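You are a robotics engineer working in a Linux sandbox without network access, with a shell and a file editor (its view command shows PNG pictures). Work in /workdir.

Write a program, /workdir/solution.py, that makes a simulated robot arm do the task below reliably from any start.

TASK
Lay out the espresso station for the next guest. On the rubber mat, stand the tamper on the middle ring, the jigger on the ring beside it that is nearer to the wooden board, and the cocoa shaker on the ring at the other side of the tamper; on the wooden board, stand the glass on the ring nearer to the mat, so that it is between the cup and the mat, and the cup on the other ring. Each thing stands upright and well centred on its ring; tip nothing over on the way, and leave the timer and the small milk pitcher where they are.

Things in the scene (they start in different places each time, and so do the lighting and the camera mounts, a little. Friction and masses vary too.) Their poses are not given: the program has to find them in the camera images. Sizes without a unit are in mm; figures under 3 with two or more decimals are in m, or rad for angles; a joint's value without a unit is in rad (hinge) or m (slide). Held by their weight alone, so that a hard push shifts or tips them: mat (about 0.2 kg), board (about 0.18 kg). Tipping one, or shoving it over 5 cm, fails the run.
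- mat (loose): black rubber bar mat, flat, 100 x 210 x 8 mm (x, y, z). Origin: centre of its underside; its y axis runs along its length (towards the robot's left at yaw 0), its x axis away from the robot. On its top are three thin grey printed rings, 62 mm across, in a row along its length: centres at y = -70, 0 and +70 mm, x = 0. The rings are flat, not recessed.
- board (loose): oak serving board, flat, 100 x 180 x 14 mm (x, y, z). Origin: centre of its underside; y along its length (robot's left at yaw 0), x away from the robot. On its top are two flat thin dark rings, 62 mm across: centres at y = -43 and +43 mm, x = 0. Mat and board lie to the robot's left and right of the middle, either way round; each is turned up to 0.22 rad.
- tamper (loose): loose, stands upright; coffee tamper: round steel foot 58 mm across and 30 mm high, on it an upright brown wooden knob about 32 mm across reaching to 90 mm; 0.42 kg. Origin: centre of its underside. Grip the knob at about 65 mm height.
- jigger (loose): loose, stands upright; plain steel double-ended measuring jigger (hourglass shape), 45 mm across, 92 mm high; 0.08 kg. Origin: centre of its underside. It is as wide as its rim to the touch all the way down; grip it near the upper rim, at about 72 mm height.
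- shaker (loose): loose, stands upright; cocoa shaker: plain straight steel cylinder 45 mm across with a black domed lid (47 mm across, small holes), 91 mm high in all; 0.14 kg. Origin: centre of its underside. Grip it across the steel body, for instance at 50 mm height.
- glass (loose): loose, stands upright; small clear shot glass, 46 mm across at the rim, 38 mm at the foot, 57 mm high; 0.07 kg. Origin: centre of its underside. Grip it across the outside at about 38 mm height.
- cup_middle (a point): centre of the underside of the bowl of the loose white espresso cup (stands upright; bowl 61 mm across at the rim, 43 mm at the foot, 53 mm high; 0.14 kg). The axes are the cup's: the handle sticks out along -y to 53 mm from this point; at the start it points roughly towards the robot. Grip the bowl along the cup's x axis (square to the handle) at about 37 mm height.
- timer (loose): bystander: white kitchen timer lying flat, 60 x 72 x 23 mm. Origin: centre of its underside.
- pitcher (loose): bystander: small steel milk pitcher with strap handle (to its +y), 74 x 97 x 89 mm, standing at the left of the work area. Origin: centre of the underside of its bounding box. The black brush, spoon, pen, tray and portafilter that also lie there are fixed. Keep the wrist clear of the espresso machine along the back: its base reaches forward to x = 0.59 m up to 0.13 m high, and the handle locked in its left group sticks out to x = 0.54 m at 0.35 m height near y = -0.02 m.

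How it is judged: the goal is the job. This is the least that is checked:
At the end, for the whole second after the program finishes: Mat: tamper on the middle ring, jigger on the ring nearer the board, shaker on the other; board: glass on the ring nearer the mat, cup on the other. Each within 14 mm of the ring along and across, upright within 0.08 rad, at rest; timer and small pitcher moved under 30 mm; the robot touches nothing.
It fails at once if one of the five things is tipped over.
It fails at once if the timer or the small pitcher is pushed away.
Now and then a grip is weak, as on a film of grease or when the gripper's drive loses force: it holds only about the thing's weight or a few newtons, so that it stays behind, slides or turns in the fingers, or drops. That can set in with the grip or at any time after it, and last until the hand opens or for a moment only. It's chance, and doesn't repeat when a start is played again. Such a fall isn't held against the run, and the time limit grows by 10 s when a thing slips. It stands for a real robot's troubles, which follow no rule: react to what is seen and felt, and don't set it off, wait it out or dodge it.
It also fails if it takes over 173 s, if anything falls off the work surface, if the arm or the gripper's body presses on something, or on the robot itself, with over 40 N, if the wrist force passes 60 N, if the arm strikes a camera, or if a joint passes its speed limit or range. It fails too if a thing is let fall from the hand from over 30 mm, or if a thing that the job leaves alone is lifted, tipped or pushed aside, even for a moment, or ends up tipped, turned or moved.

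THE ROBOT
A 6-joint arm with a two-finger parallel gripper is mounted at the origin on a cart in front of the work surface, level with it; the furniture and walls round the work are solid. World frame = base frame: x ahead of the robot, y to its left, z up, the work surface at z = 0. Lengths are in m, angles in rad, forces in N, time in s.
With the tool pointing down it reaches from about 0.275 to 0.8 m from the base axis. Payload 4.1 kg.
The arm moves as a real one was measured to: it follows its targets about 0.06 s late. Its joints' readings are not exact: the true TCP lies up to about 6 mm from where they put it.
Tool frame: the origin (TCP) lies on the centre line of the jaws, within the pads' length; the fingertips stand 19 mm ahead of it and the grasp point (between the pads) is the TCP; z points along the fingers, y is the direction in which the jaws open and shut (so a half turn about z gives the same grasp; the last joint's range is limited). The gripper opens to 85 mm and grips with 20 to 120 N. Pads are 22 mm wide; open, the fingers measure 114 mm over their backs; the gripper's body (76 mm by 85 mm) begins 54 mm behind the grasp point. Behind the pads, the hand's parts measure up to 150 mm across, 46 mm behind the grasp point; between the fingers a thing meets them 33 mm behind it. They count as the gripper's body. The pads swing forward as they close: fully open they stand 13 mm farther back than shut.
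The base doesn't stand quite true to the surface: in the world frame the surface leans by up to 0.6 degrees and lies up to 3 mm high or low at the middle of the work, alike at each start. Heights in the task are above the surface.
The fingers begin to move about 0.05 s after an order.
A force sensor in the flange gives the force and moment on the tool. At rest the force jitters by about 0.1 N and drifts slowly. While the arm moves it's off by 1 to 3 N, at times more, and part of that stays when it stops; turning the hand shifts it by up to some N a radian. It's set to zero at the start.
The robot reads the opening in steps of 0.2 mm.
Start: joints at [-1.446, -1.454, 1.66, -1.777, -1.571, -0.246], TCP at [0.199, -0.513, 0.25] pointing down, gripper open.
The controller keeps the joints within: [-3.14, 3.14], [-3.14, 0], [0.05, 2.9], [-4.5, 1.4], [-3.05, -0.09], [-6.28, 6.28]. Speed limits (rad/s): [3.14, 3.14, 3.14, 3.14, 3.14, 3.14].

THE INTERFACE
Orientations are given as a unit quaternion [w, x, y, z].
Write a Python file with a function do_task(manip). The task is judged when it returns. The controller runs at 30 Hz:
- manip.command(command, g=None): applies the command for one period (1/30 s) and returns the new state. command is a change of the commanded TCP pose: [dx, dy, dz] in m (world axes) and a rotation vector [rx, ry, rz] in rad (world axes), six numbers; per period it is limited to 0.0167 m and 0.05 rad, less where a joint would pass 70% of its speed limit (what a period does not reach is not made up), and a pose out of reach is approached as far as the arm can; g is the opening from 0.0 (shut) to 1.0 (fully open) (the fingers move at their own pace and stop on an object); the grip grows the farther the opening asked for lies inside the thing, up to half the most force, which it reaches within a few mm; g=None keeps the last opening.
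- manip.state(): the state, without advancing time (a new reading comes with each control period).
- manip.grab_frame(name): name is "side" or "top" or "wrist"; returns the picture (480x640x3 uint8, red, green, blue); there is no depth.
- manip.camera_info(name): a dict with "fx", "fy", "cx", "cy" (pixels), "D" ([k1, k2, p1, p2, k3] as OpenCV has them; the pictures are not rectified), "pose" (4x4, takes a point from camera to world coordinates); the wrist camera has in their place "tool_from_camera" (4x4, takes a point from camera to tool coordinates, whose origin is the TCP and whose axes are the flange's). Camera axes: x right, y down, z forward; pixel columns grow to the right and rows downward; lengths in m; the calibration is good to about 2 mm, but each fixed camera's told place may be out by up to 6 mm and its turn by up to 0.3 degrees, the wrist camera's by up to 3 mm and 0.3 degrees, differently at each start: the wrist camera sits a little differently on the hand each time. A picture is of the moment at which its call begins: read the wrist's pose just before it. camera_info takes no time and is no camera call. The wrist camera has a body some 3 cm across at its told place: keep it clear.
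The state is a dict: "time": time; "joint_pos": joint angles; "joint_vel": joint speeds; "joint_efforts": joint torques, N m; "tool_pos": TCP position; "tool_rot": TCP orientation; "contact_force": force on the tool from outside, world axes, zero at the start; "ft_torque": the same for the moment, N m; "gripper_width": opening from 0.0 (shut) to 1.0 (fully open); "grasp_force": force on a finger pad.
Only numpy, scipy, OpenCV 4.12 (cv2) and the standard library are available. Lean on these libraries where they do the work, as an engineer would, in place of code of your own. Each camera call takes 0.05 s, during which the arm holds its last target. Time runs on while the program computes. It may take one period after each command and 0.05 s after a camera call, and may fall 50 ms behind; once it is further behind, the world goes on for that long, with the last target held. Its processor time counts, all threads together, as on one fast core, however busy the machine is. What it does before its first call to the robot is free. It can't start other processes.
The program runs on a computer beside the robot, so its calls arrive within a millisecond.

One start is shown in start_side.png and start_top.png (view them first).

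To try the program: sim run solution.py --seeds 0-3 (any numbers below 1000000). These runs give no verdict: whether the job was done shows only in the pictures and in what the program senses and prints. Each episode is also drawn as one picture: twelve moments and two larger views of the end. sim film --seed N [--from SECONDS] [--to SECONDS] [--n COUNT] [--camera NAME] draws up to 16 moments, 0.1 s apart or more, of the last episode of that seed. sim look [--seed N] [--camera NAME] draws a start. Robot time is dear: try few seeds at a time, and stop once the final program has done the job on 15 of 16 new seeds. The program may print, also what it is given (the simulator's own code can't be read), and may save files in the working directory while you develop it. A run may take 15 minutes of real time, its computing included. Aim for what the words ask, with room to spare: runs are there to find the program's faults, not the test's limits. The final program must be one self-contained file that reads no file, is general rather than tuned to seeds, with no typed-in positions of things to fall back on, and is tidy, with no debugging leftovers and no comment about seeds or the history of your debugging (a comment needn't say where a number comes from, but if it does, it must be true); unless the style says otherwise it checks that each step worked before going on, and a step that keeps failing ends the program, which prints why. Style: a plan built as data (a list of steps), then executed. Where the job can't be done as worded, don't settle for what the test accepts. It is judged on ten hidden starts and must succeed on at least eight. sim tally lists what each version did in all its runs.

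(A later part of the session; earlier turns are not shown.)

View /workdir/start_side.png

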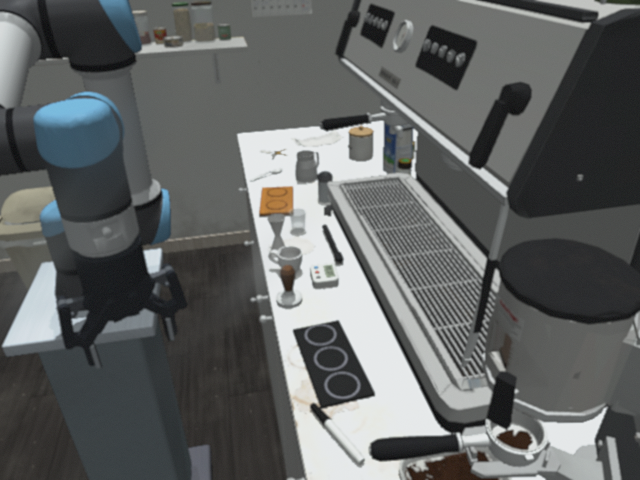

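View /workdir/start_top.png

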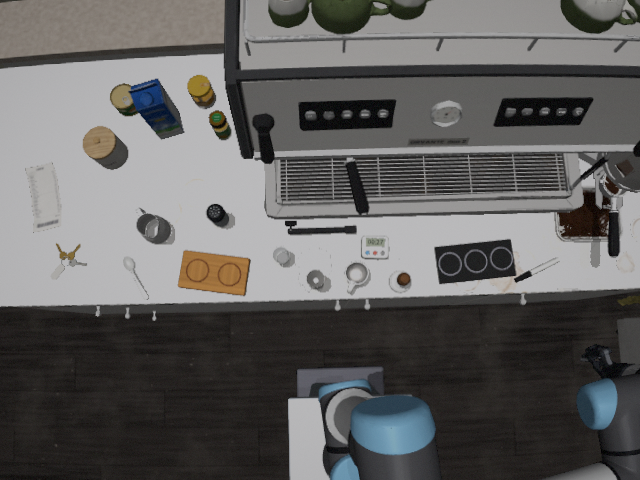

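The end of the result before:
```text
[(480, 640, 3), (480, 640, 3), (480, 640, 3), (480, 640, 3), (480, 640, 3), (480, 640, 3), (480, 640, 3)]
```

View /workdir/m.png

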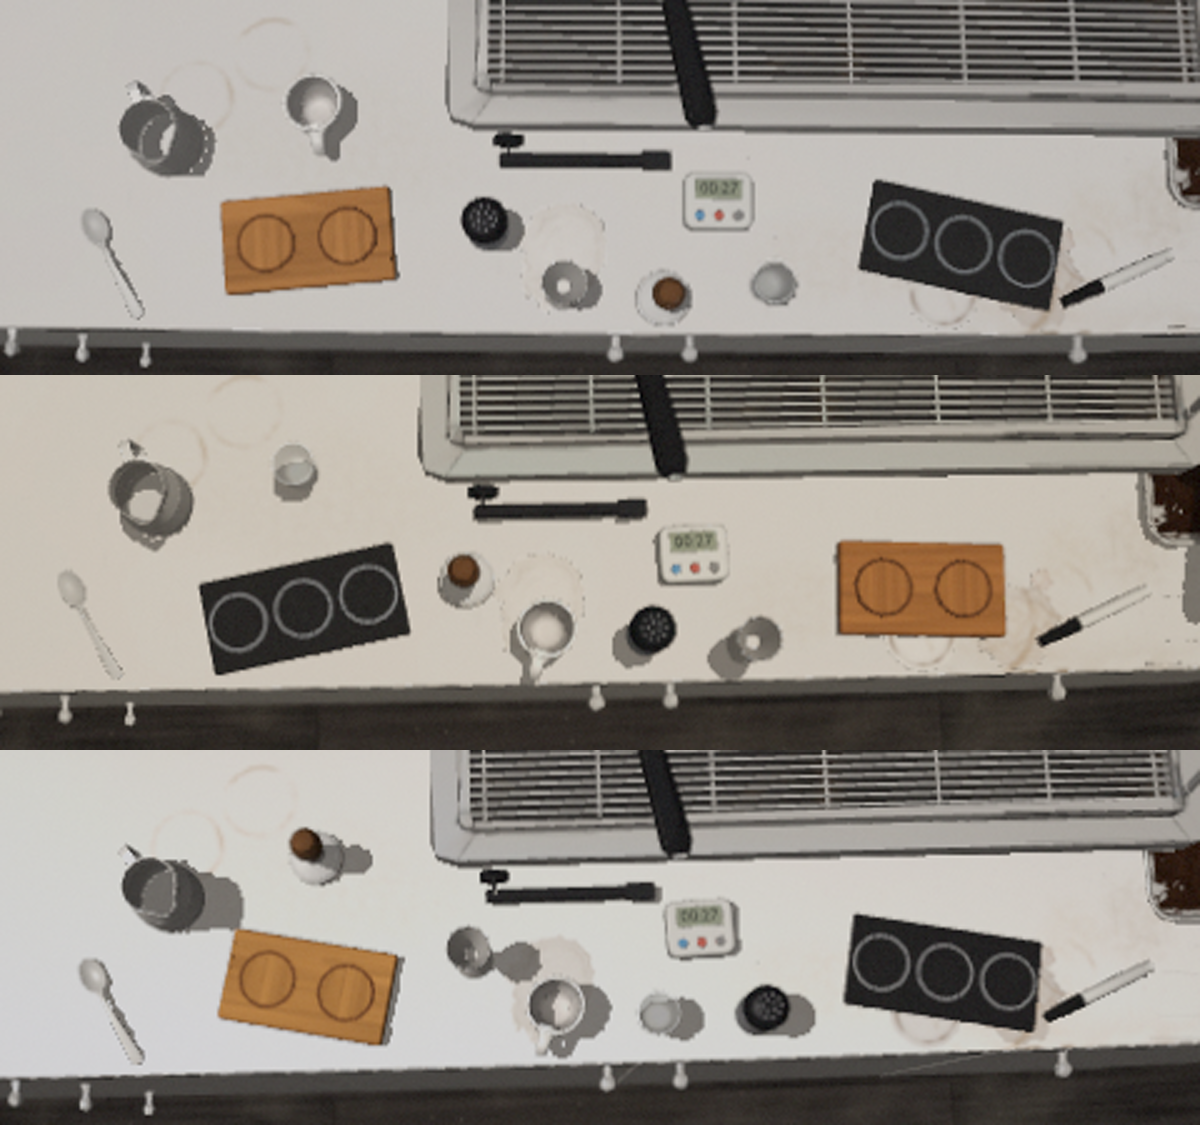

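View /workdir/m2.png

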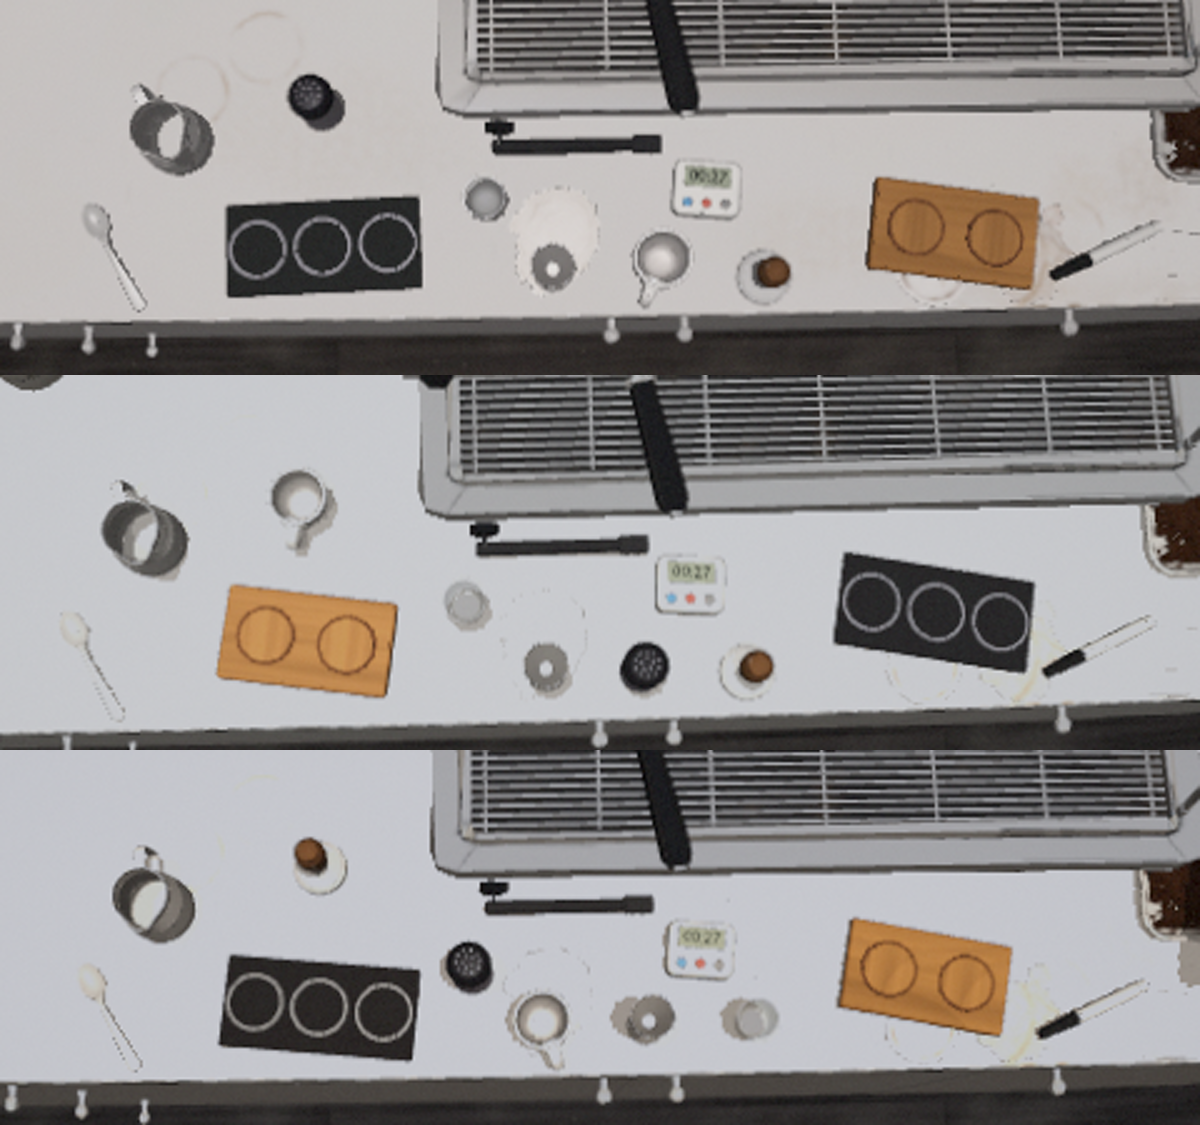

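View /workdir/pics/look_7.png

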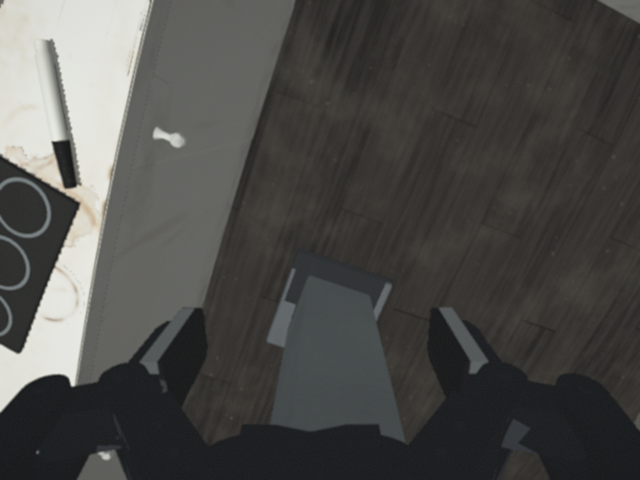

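```bash
cd /workdir; mkdir -p dev data; cat > dev/probe0.py <<'E'
import numpy as np, pickle
def do_task(m):
    np.set_printoptions(precision=4,suppress=True)
    print(m.state())
    for n in ('top','side','wrist'): print(n,m.camera_info(n))
E
sim run dev/probe0.py --seeds 0; ls pics
```

```text
seed 0: ran (1.3 s)
  peaks (forces smoothed over 0.04 s; joint_speed as a share of its limit): {'wrist_N': 0.03, 'joint_speed': 0.0}
  printed:
    {'time': 0.0, 'joint_pos': array([-1.4461, -1.4535,  1.66  , -1.7773, -1.5708, -0.2462]), 'joint_vel': array([ 0.0014, -0.0008, -0.0035, -0.0012, -0.0025, -0.0004]), 'joint_efforts': array([  0.0663, -28.2102, -22.6321,  -2.5137,  -0.0028,   0.0019]), 'tool_pos': array([ 0.1993, -0.5126,  0.2503]), 'tool_rot': array([-0.    ,  0.8253, -0.5646, -0.    ]), 'contact_force': array([0., 0., 0.]), 'ft_torque': array([-0.0001, -0.0013,  0.0008]), 'grasp_force': 0.0, 'gripper_width': 1.0001405152224825}
    top {'fx': 508.8490796504169, 'fy': 508.8490796504169, 'cx': 318.38595904159524, 'cy': 246.08405867107558, 'D': array([-0.1027,  0.    ,  0.    ,  0.    ,  0.    ]), 'pose': array([[ 0.0026, -0.9866,  0.1632,  0.3341],
           [-1.    , -0.004 , -0.008 ,  0.1107],
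           [ 0.0085, -0.1632, -0.9866,  1.3354],
           [ 0.    ,  0.    ,  0.    ,  1.    ]])}
    side {'fx': 516.9247374884951, 'fy': 516.9247374884951, 'cx': 319.1451642642854, 'cy': 231.25231043135057, 'D': array([-0.0341,  0.    ,  0.    ,  0.    ,  0.    ]), 'pose': array([[ 0.9821, -0.1051,  0.1563,  0.3257],
           [-0.1876, -0.4701,  0.8624, -1.0531],
           [-0.0172, -0.8763, -0.4814,  0.6701],
           [ 0.    ,  0.    ,  0.    ,  1.    ]])}
    wrist {'fx': 381.4766284107559, 'fy': 381.4766284107559, 'cx': 327.69927646616765, 'cy': 237.69770972758792, 'D': array([-0.0725,  0.    ,  0.    ,  0.    ,  0.    ]), 'tool_from_camera': array([[-0.0006, -0.9581, -0.2863,  0.0724],
           [ 1.    , -0.0007,  0.0003,  0.0055],
           [-0.0005, -0.2863,  0.9581, -0.1227],
           [ 0.    ,  0.    ,  0.    ,  1.    ]])}
1 run
look_1.png
look_2.png
look_3.png
look_4.png
look_5.png
look_6.png
look_7.png
```

```bash
cd /workdir; sim look --seed 0 --camera side; cat > dev/geo.py <<'E'
import numpy as np,cv2
top=dict(K=np.array([[508.849,0,318.386],[0,508.849,246.084],[0,0,1]]),D=np.array([-.1027,0,0,0,0]),T=np.array([[ 0.0026, -0.9866,  0.1632,  0.3341],[-1.    , -0.004 , -0.008 ,  0.1107],[ 0.0085, -0.1632, -0.9866,  1.3354]]))
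def ray(c,p):
    n=cv2.undistortPoints(np.array([[p]],float),c['K'],c['D'])[0,0]
    return c['T'][:,3],c['T'][:,:3]@[*n,1]
def on(c,p,z):
    o,d=ray(c,p);return o+d*(z-o[2])/d[2]
for n,p,z in [('cup',(313,103),.053),('shaker',(484,220),.09),('jig',(564,283),.09),('tamp',(668,293),.09),('glass',(773,283),.057),('timer',(718,200),.02),('pitch',(150,130),.089),('board',(308,240),.014),('mat',(962,245),.008),('edge',(600,332),0),('brush',(505,162),.01),('brush',(668,162),.01),('handle',(703,125),.35),('mcorner',(450,122),.05)]:
    print(n,on(top,(p[0]/2.5+100,p[1]/2.5+170),z).round(3))
E
python3 dev/geo.py; python3 -c "
import cv2,numpy as np
cv2.imwrite('m.png',np.hstack([cv2.imread('pics/look_1.png'),cv2.imread('pics/look_8.png')]))"
```

View /workdir/m.png

```text
picture: /workdir/pics/look_8.png
cup [0.637 0.342 0.053]
shaker [0.51  0.162 0.09 ]
jig [0.448 0.083 0.09 ]
tamp [ 0.438 -0.019  0.09 ]
glass [ 0.451 -0.13   0.057]
timer [ 0.542 -0.081  0.02 ]
pitch [0.6   0.5   0.089]
board [0.499 0.349 0.014]
mat [ 0.496 -0.343  0.008]
edge [0.405 0.043 0.   ]
brush [0.583 0.143 0.01 ]
brush [ 0.584 -0.03   0.01 ]
handle [ 0.55  -0.022  0.35 ]
mcorner [0.618 0.2   0.05 ]
```

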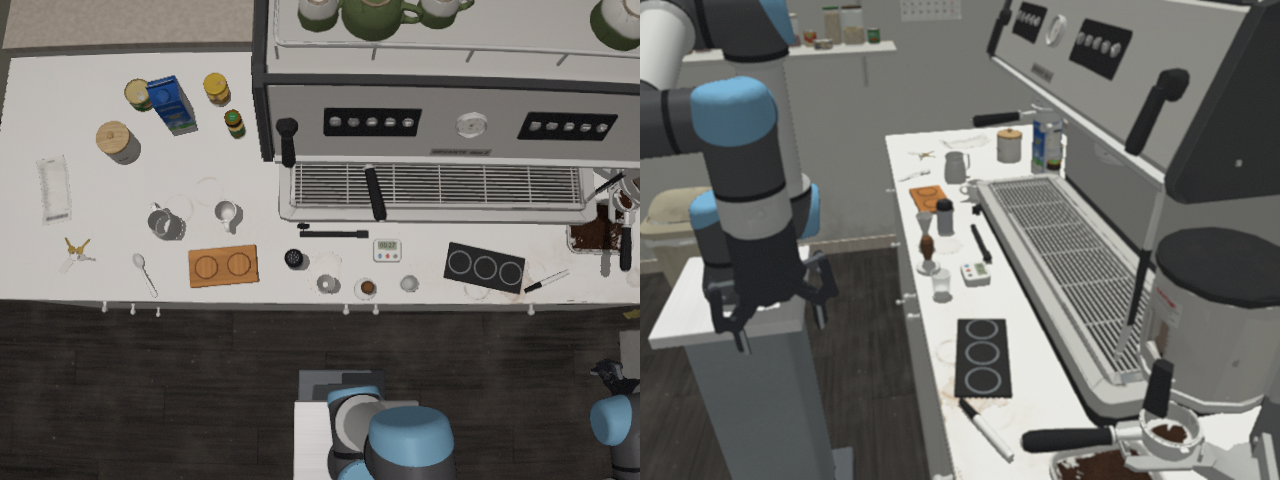

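```bash
cd /workdir; cat >> dev/geo.py <<'E'
side=dict(K=np.array([[516.92,0,319.145],[0,516.92,231.25],[0,0,1]]),D=np.array([-.0341,0,0,0,0]),T=np.array([[ 0.9821, -0.1051,  0.1563,  0.3257],[-0.1876, -0.4701,  0.8624, -1.0531],[-0.0172, -0.8763, -0.4814,  0.6701]]))
def tri(a,b):
    o1,d1=ray(top,a);o2,d2=ray(side,b);t=np.linalg.lstsq(np.c_[d1,-d2],o2-o1,rcond=None)[0]
    return (o1+d1*t[0]).round(3),(o2+d2*t[1]).round(3)
print('lever',tri((288,165),(350,52)),tri((287,126),(364,17)))
print('handle',tri((381,219),(335,121)))
print('gauge',tri((471,125),(417,30)))
print('pf',tri((626,270),(385,439)))
print('corner',tri((266,160),(356,57)))
from scipy.spatial.transform import Rotation as R
def fk(q):
    d=[.1625,0,0,.1333,.0997,.0996];a=[0,-.425,-.3922,0,0,0];al=[np.pi/2,0,0,np.pi/2,-np.pi/2,0]
    T=np.diag([-1.,-1,1,1]);out=[]
    for i in range(6):
        c,s=np.cos(q[i]),np.sin(q[i]);ca,sa=np.cos(al[i]),np.sin(al[i])
        T=T@np.array([[c,-s*ca,s*sa,a[i]*c],[s,c*ca,-c*sa,a[i]*s],[0,sa,ca,d[i]],[0,0,0,1]]);out.append(T[:3,3].round(3))
    return out,T
print(fk([-1.4461, -1.4535,  1.66  , -1.7773, -1.5708, -0.2462]))
E
python3 dev/geo.py | tail -12
```

```text
handle (array([ 0.552, -0.021,  0.352]), array([ 0.551, -0.021,  0.352]))
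gauge (array([ 0.671, -0.15 ,  0.545]), array([ 0.669, -0.15 ,  0.544]))
pf (array([ 0.473, -0.653,  0.153]), array([ 0.474, -0.653,  0.153]))
corner (array([0.644, 0.201, 0.437]), array([0.651, 0.199, 0.439]))
([array([0.   , 0.   , 0.162]), array([ 0.006, -0.049,  0.585]), array([ 0.054, -0.43 ,  0.504]), array([ 0.186, -0.414,  0.504]), array([ 0.199, -0.513,  0.504]), array([ 0.199, -0.513,  0.405])], array([[-9.32002846e-01, -3.62450957e-01, -3.18783534e-06,
         1.98593546e-01],
       [-3.62450957e-01,  9.32002846e-01, -4.10153353e-06,
        -5.12584814e-01],
       [ 4.45767636e-06, -2.66720695e-06, -1.00000000e+00,
         4.04565119e-01],
       [ 0.00000000e+00,  0.00000000e+00,  0.00000000e+00,
         1.00000000e+00]]))
```

```bash
cd /workdir; python3 dev/geo.py | grep lever
```

```text
lever (array([0.627, 0.159, 0.459]), array([0.626, 0.159, 0.458])) (array([0.668, 0.157, 0.538]), array([0.658, 0.159, 0.533]))
```

```bash
cd /workdir; cat > dev/probe1.py <<'E'
import numpy as np, pickle, time
from scipy.spatial.transform import Rotation as R
def pose(s):
    T=np.eye(4);T[:3,:3]=R.from_quat(s['tool_rot'],scalar_first=True).as_matrix();T[:3,3]=s['tool_pos'];return T
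def do_task(m):
    s=m.state();T=pose(s);cur=[T[:3,3].copy(),np.arctan2(T[1,0],T[0,0])]
    shots=[];log=[]
    def shot(n):
        s=m.state();ci=m.camera_info(n);im=m.grab_frame(n);shots.append(dict(name=n,state=s,ci=ci,im=im))
    def go(p,yaw):
        p=np.array(p);d=p-cur[0];dy=yaw-cur[1]
        n=int(30*max(0.6,np.linalg.norm(d)/0.18,abs(dy)/0.7))
        t=np.linspace(0,1,n+1);u=np.diff(t**3*(10-15*t+6*t*t))
        for k in u: log.append(m.command([*(d*k),0,0,dy*k]))
        for i in range(8): log.append(m.command([0]*6))
        cur[:]=[p,yaw]
    shot('top');shot('side')
    for x,y in [(.45,-.38),(.45,-.27),(.45,-.14),(.45,-.04),(.45,.06),(.47,.16),(.52,.28),(.52,.38)]:
        go([x,y,.19],-np.pi/2);shot('wrist');print((log[-1]['tool_pos']-cur[0]).round(4),log[-1]['contact_force'].round(2))
    go([.5,.3,.19],0);shot('wrist')
    go([.5,.3,.19],np.pi/2);shot('wrist');shot('top');shot('side')
    pickle.dump((shots,log),open(f'/workdir/data/s_{int(shots[0]["ci"]["fx"]*1000)}_{int(abs(shots[0]["ci"]["pose"][0,3])*1e4)}.pkl','wb'))
E
sim run dev/probe1.py --seeds 0-2; ls data pics
```

```text
seed 0: ran (15.13 s)
  peaks (forces smoothed over 0.04 s; joint_speed as a share of its limit): {'wrist_N': 2.08, 'joint_speed': 0.44}
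  printed:
    [ 0. -0.  0.] [ 2.22 -0.74 -0.27]
    [0. 0. 0.] [ 2.18 -1.1  -0.19]
    [ 0.  0. -0.] [ 2.18 -1.3  -0.41]
    [ 0. -0.  0.] [ 2.03 -0.9  -0.2 ]
    [0. 0. 0.] [ 2.26 -1.1   0.12]
    [0. 0. 0.] [ 2.   -1.06 -0.12]
    [ 0.  0. -0.] [ 2.36 -0.88 -0.48]
    [ 0.  0. -0.] [ 2.15 -0.83  0.04]
seed 1: ran (15.13 s)
  peaks (forces smoothed over 0.04 s; joint_speed as a share of its limit): {'wrist_N': 2.07, 'joint_speed': 0.44}
  printed:
    [-0.  0.  0.] [-1.7  -0.67  0.04]
    [-0.  0.  0.] [-1.69 -0.49 -0.03]
    [-0.  0.  0.] [-1.62 -0.49 -0.21]
    [-0.  0.  0.] [-1.34 -0.34 -0.02]
    [-0.  0.  0.] [-1.53 -0.72  0.05]
    [-0.  0. -0.] [-1.36 -0.56  0.04]
    [-0.  0. -0.] [-1.61 -0.8  -0.02]
    [-0.  0. -0.] [-1.48 -0.81  0.  ]
seed 2: ran (15.13 s)
  peaks (forces smoothed over 0.04 s; joint_speed as a share of its limit): {'wrist_N': 2.07, 'joint_speed': 0.44}
  printed:
    [-0. -0.  0.] [-0.67 -0.74 -0.19]
    [ 0. -0.  0.] [-0.19 -0.76  0.2 ]
    [-0.  0.  0.] [-0.44 -0.9   0.16]
    [-0.  0.  0.] [-0.09 -0.71  0.2 ]
    [-0.  0.  0.] [-0.44 -0.81  0.12]
    [-0.  0.  0.] [-0.58 -0.85 -0.17]
    [-0.  0.  0.] [-0.45 -0.69  0.03]
    [-0. -0. -0.] [-0.14 -0.83 -0.26]
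seed 0 drawn, picture: /workdir/pics/film_4_0.png
seed 1 drawn, picture: /workdir/pics/film_4_1.png
seed 2 drawn, picture: /workdir/pics/film_4_2.png
3 run
data:
s_508849_3200.pkl
s_508849_3338.pkl
s_508849_3340.pkl

pics:
film_4_0.png
film_4_1.png
film_4_2.png
look_1.png
look_2.png
look_3.png
look_4.png
look_5.png
look_6.png
look_7.png
look_8.png
```

```bash
cd /workdir; python3 -c "
import cv2,numpy as np,pickle,glob
for i,f in enumerate(sorted(glob.glob('data/s_*'))):
    sh,log=pickle.load(open(f,'rb'))
    w=[s['im'][:,:,::-1] for s in sh if s['name']=='wrist']
    print(sh[2]['ci'])
    cv2.imwrite(f'm{i}.png',np.vstack([np.hstack(w[k:k+3]) for k in (0,3,6)]))
"
```

View /workdir/m0.png

View /workdir/m1.png

View /workdir/pics/film_4_0.png

```text
{'fx': 381.4766284107559, 'fy': 381.4766284107559, 'cx': 327.69927646616765, 'cy': 237.69770972758792, 'D': array([-0.07245968,  0.        ,  0.        ,  0.        ,  0.        ]), 'tool_from_camera': array([[-5.78691657e-04, -9.58128413e-01, -2.86338278e-01,
         7.23527944e-02],
       [ 9.99999696e-01, -7.04081222e-04,  3.34949080e-04,
         5.52328781e-03],
       [-5.22529635e-04, -2.86337997e-01,  9.58128529e-01,
        -1.22668357e-01],
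       [ 0.00000000e+00,  0.00000000e+00,  0.00000000e+00,
         1.00000000e+00]])}
{'fx': 381.4766284107559, 'fy': 381.4766284107559, 'cx': 327.69927646616765, 'cy': 237.69770972758792, 'D': array([-0.07245968,  0.        ,  0.        ,  0.        ,  0.        ]), 'tool_from_camera': array([[-5.78691657e-04, -9.58128413e-01, -2.86338278e-01,
         7.23532566e-02],
       [ 9.99999696e-01, -7.04081222e-04,  3.34949080e-04,
         5.52415962e-03],
       [-5.22529635e-04, -2.86337997e-01,  9.58128529e-01,
        -1.22668230e-01],
       [ 0.00000000e+00,  0.00000000e+00,  0.00000000e+00,
         1.00000000e+00]])}
{'fx': 381.4766284107559, 'fy': 381.4766284107559, 'cx': 327.69927646616765, 'cy': 237.69770972758792, 'D': array([-0.07245968,  0.        ,  0.        ,  0.        ,  0.        ]), 'tool_from_camera': array([[-5.78691657e-04, -9.58128413e-01, -2.86338278e-01,
         7.23529995e-02],
       [ 9.99999696e-01, -7.04081222e-04,  3.34949080e-04,
         5.52704745e-03],
       [-5.22529635e-04, -2.86337997e-01,  9.58128529e-01,
        -1.22669173e-01],
       [ 0.00000000e+00,  0.00000000e+00,  0.00000000e+00,
         1.00000000e+00]])}
```

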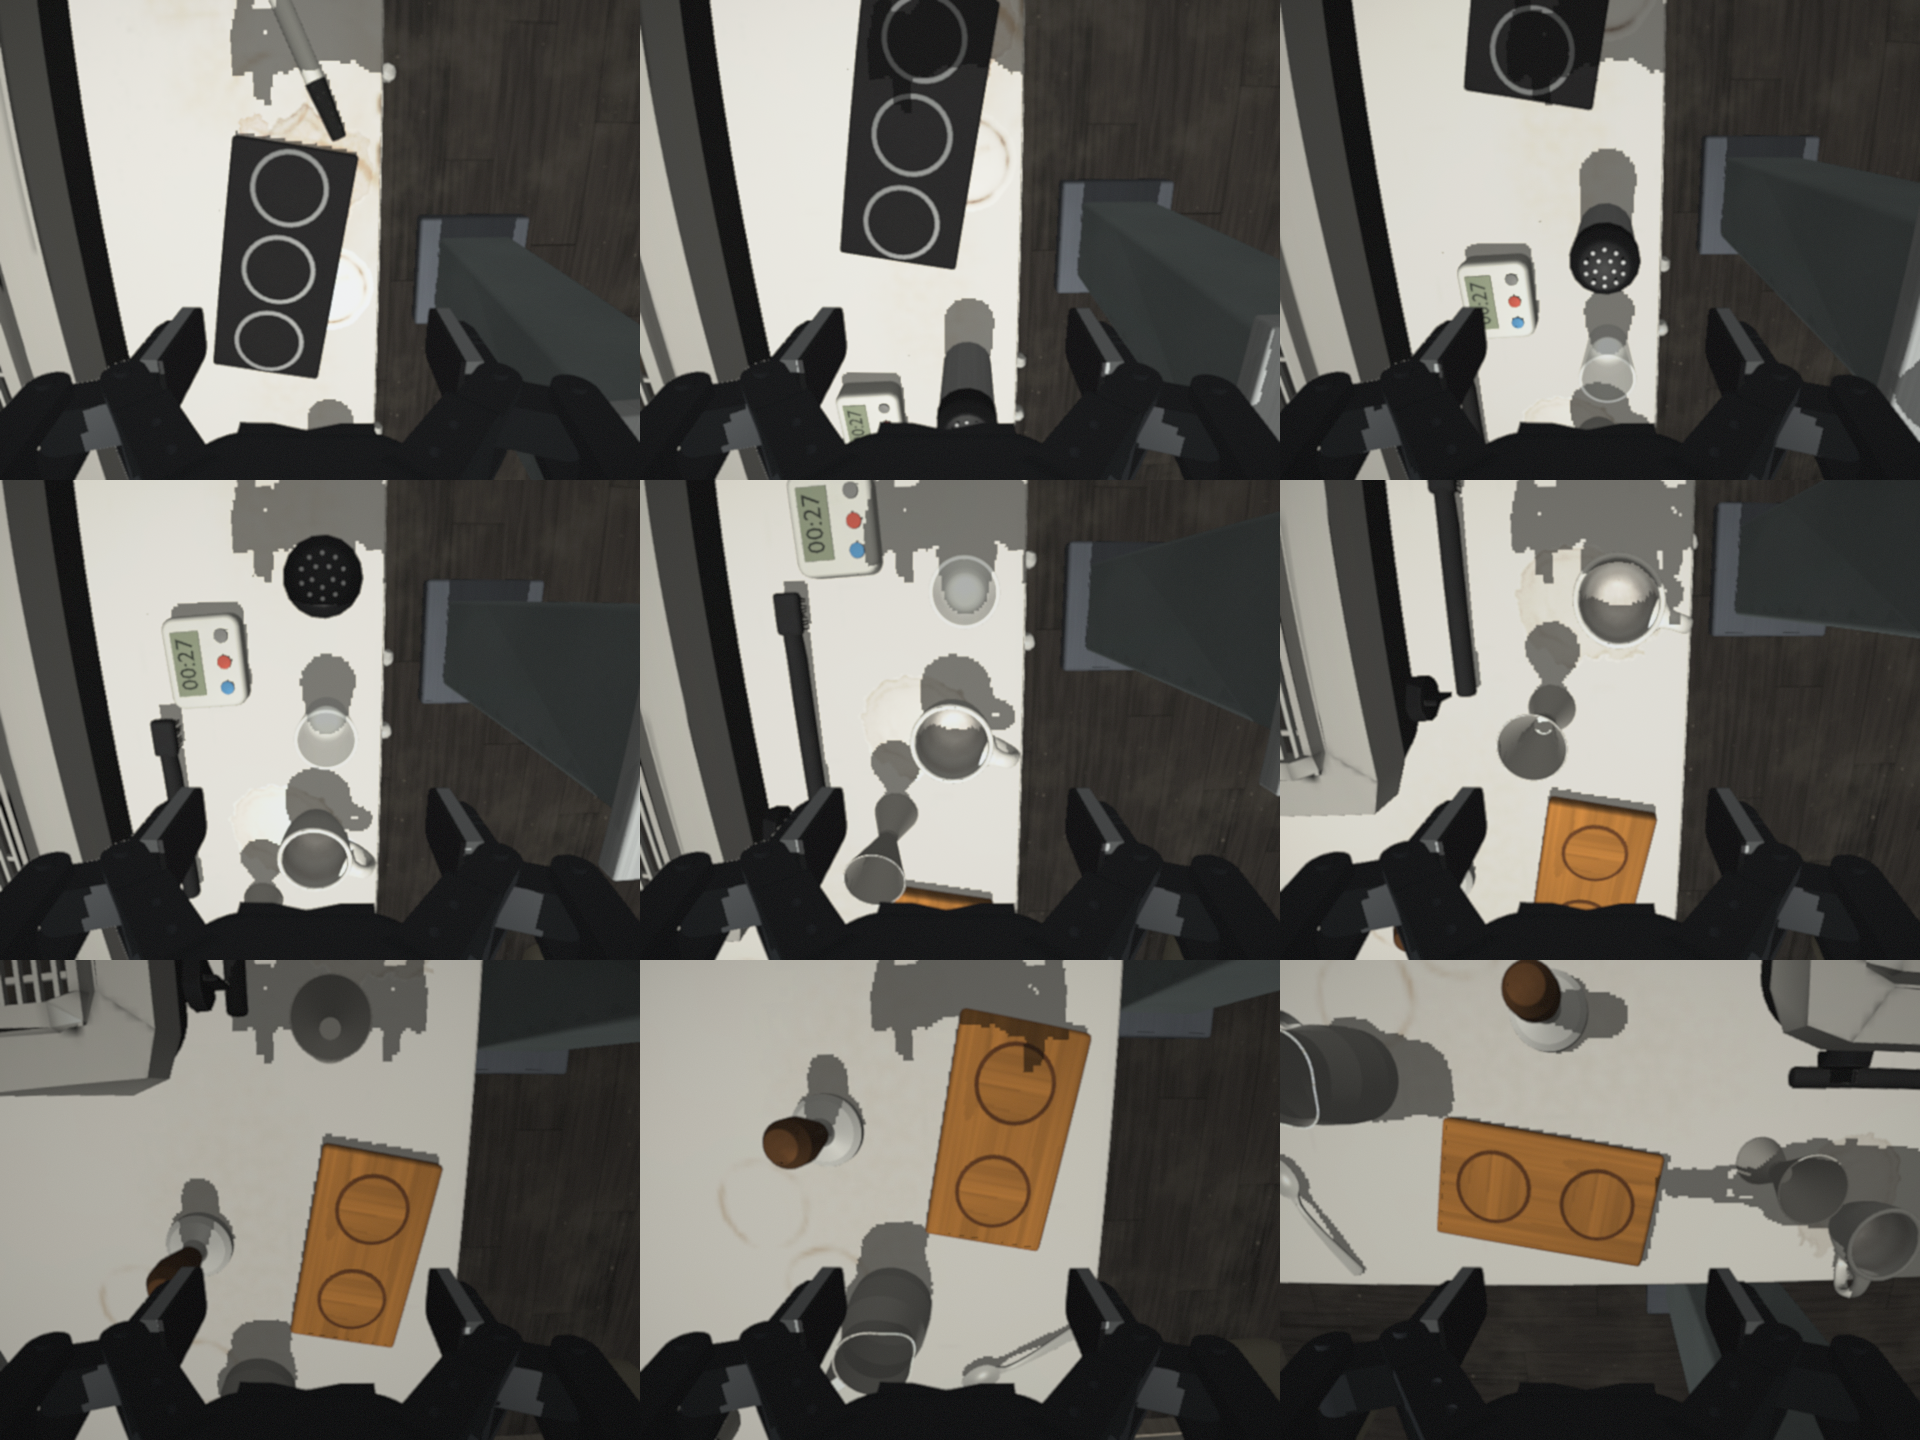

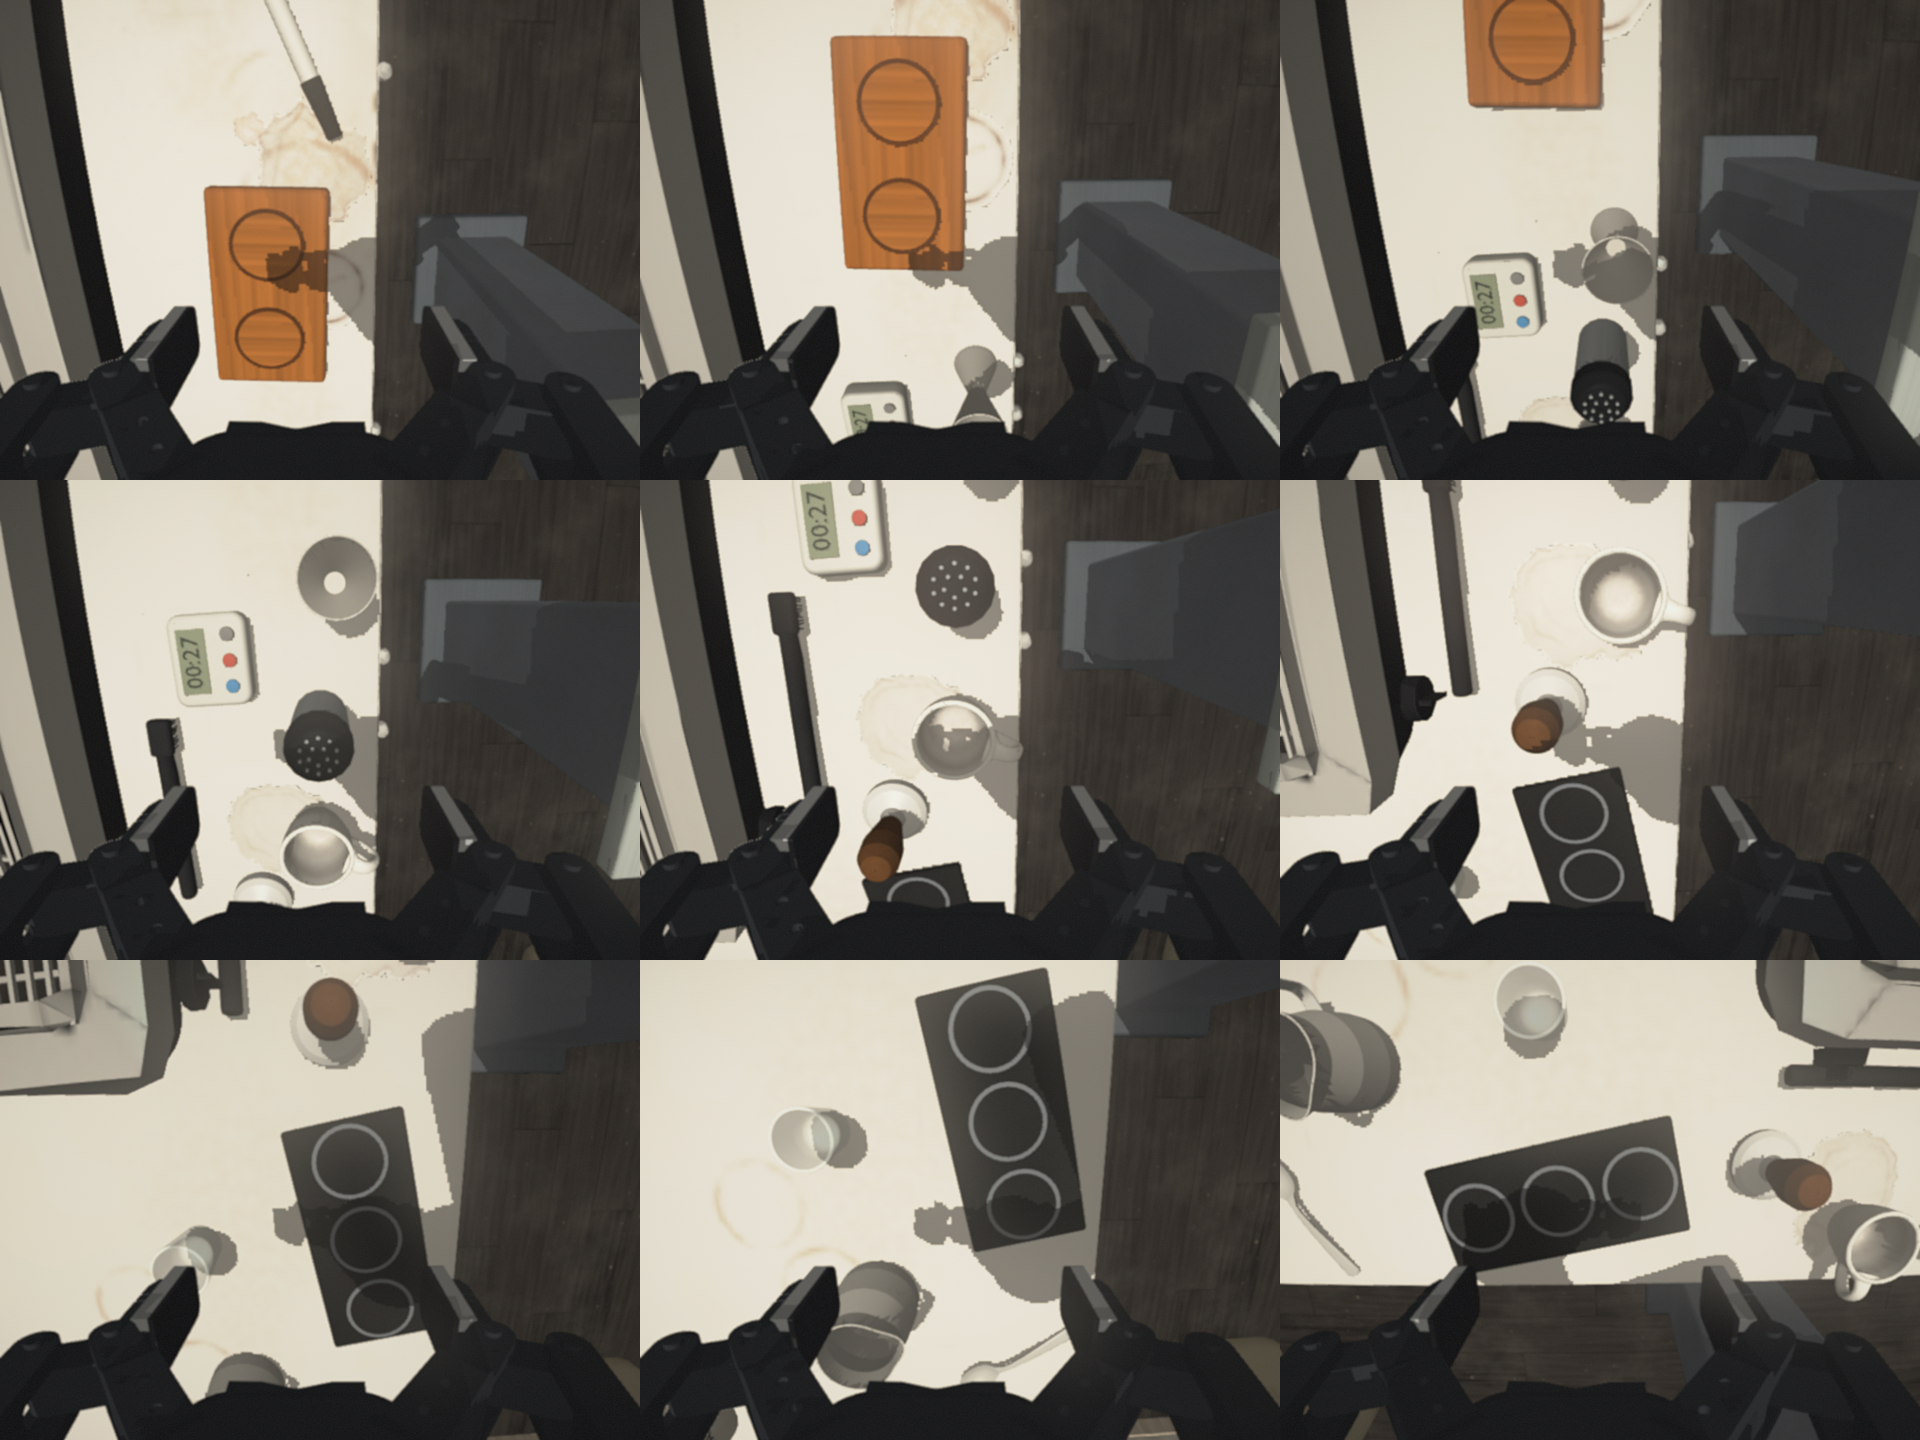

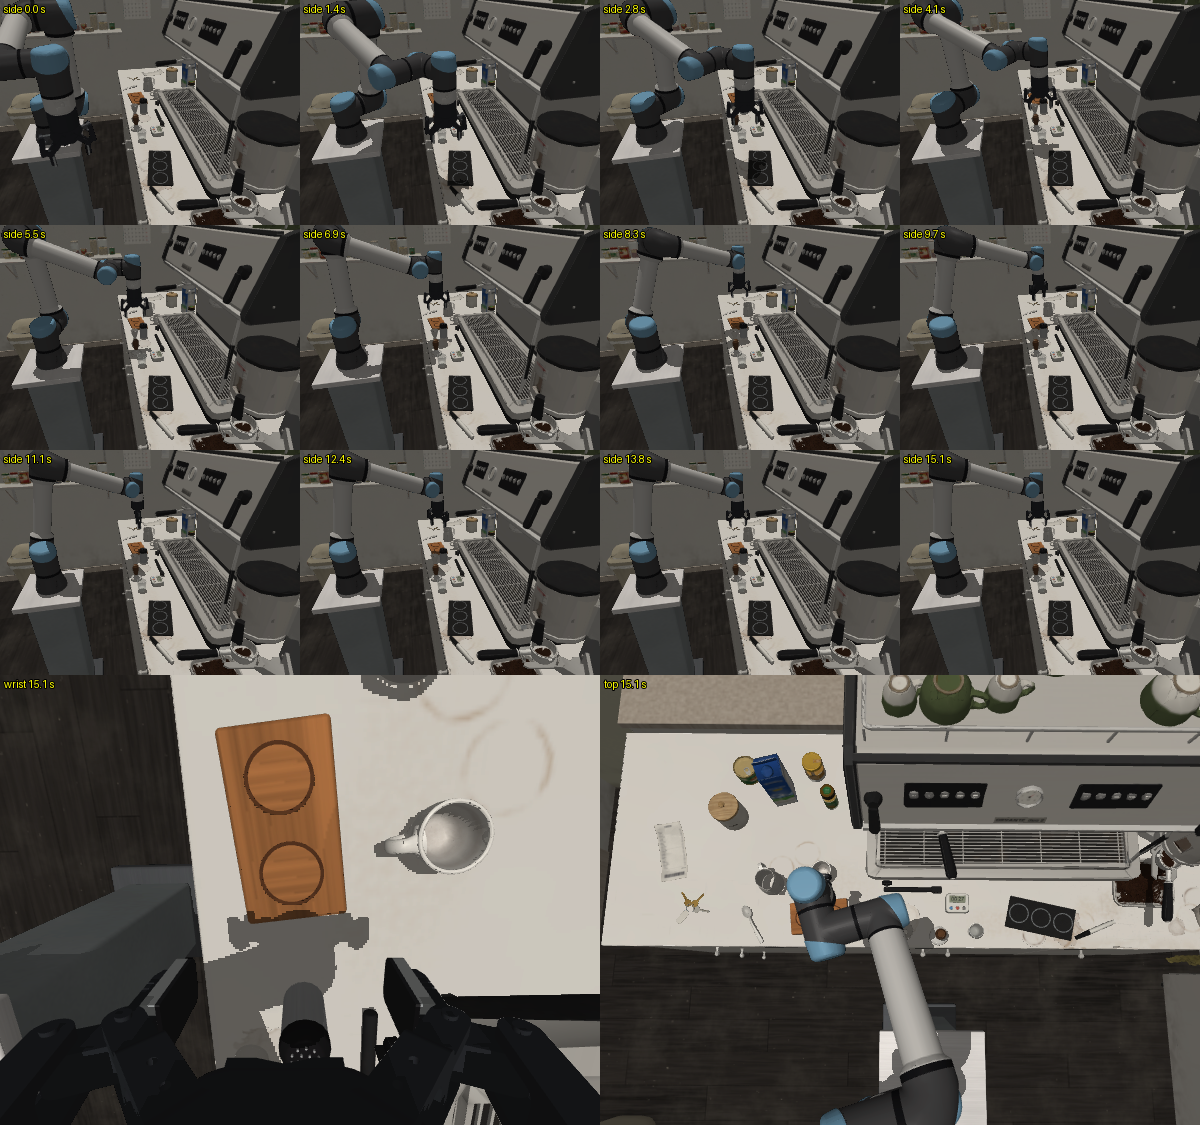

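```bash
cd /workdir; cat > dev/v0.py <<'E'
import numpy as np,cv2,pickle,glob
from scipy.spatial.transform import Rotation as R
def load(f):
    sh,log=pickle.load(open(f,'rb'));out=[]
    for s in sh:
        ci=s['ci'];T=np.eye(4);T[:3,:3]=R.from_quat(s['state']['tool_rot'],scalar_first=True).as_matrix();T[:3,3]=s['state']['tool_pos']
        out.append(dict(name=s['name'],im=s['im'],ci=ci,T=T@ci['tool_from_camera'] if s['name']=='wrist' else ci['pose']))
    return out
def proj(v,P):
    c=(P-v['T'][:3,3])@v['T'][:3,:3];n=c[...,:2]/c[...,2:];ci=v['ci']
    n=n*(1+ci['D'][0]*(n**2).sum(-1,keepdims=True));return n*[ci['fx'],ci['fy']]+[ci['cx'],ci['cy']]
def vert(v,c):
    # vertical plane through axis facing camera
    d=v['T'][:2,3]-c;d/=np.linalg.norm(d);t=np.array([-d[1],d[0]])
    a,z=np.meshgrid(np.arange(-60,60,.33)/1e3,np.arange(130,-40,-.33)/1e3)
    P=np.dstack([c[0]+a*t[0],c[1]+a*t[1],z]);uv=proj(v,P).astype('f4')
    im=cv2.remap(v['im'],uv,None,cv2.INTER_CUBIC)
    for zz in range(0,101,10): cv2.line(im,(0,int((130-zz)/.33)),(20,int((130-zz)/.33)),(255,0,0))
    for aa in range(-30,31,10): cv2.line(im,(int((60+aa)/.33),0),(int((60+aa)/.33),20),(255,0,0))
    return im
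if __name__=='__main__':
    V=load('data/s_508849_3340.pkl');W=[v for v in V if v['name']=='wrist']
    cv2.imwrite('m.png',np.vstack([np.hstack([w['im'][:,:,::-1] for w in W[k:k+3]]) for k in (1,4,7)]))
    V2=load('data/s_508849_3338.pkl');W2=[v for v in V2 if v['name']=='wrist']
    cv2.imwrite('m2.png',np.hstack([vert(W2[4],np.array([.512,.16])),vert(W2[2],np.array([.45,-.02])),vert(W[3],np.array([.448,.083])),vert(W[2],np.array([.44,-.02])),vert(V[1],np.array([.44,-.02]))])[:,:,::-1])
E
python3 dev/v0.py
```

View /workdir/m.png

View /workdir/m2.png

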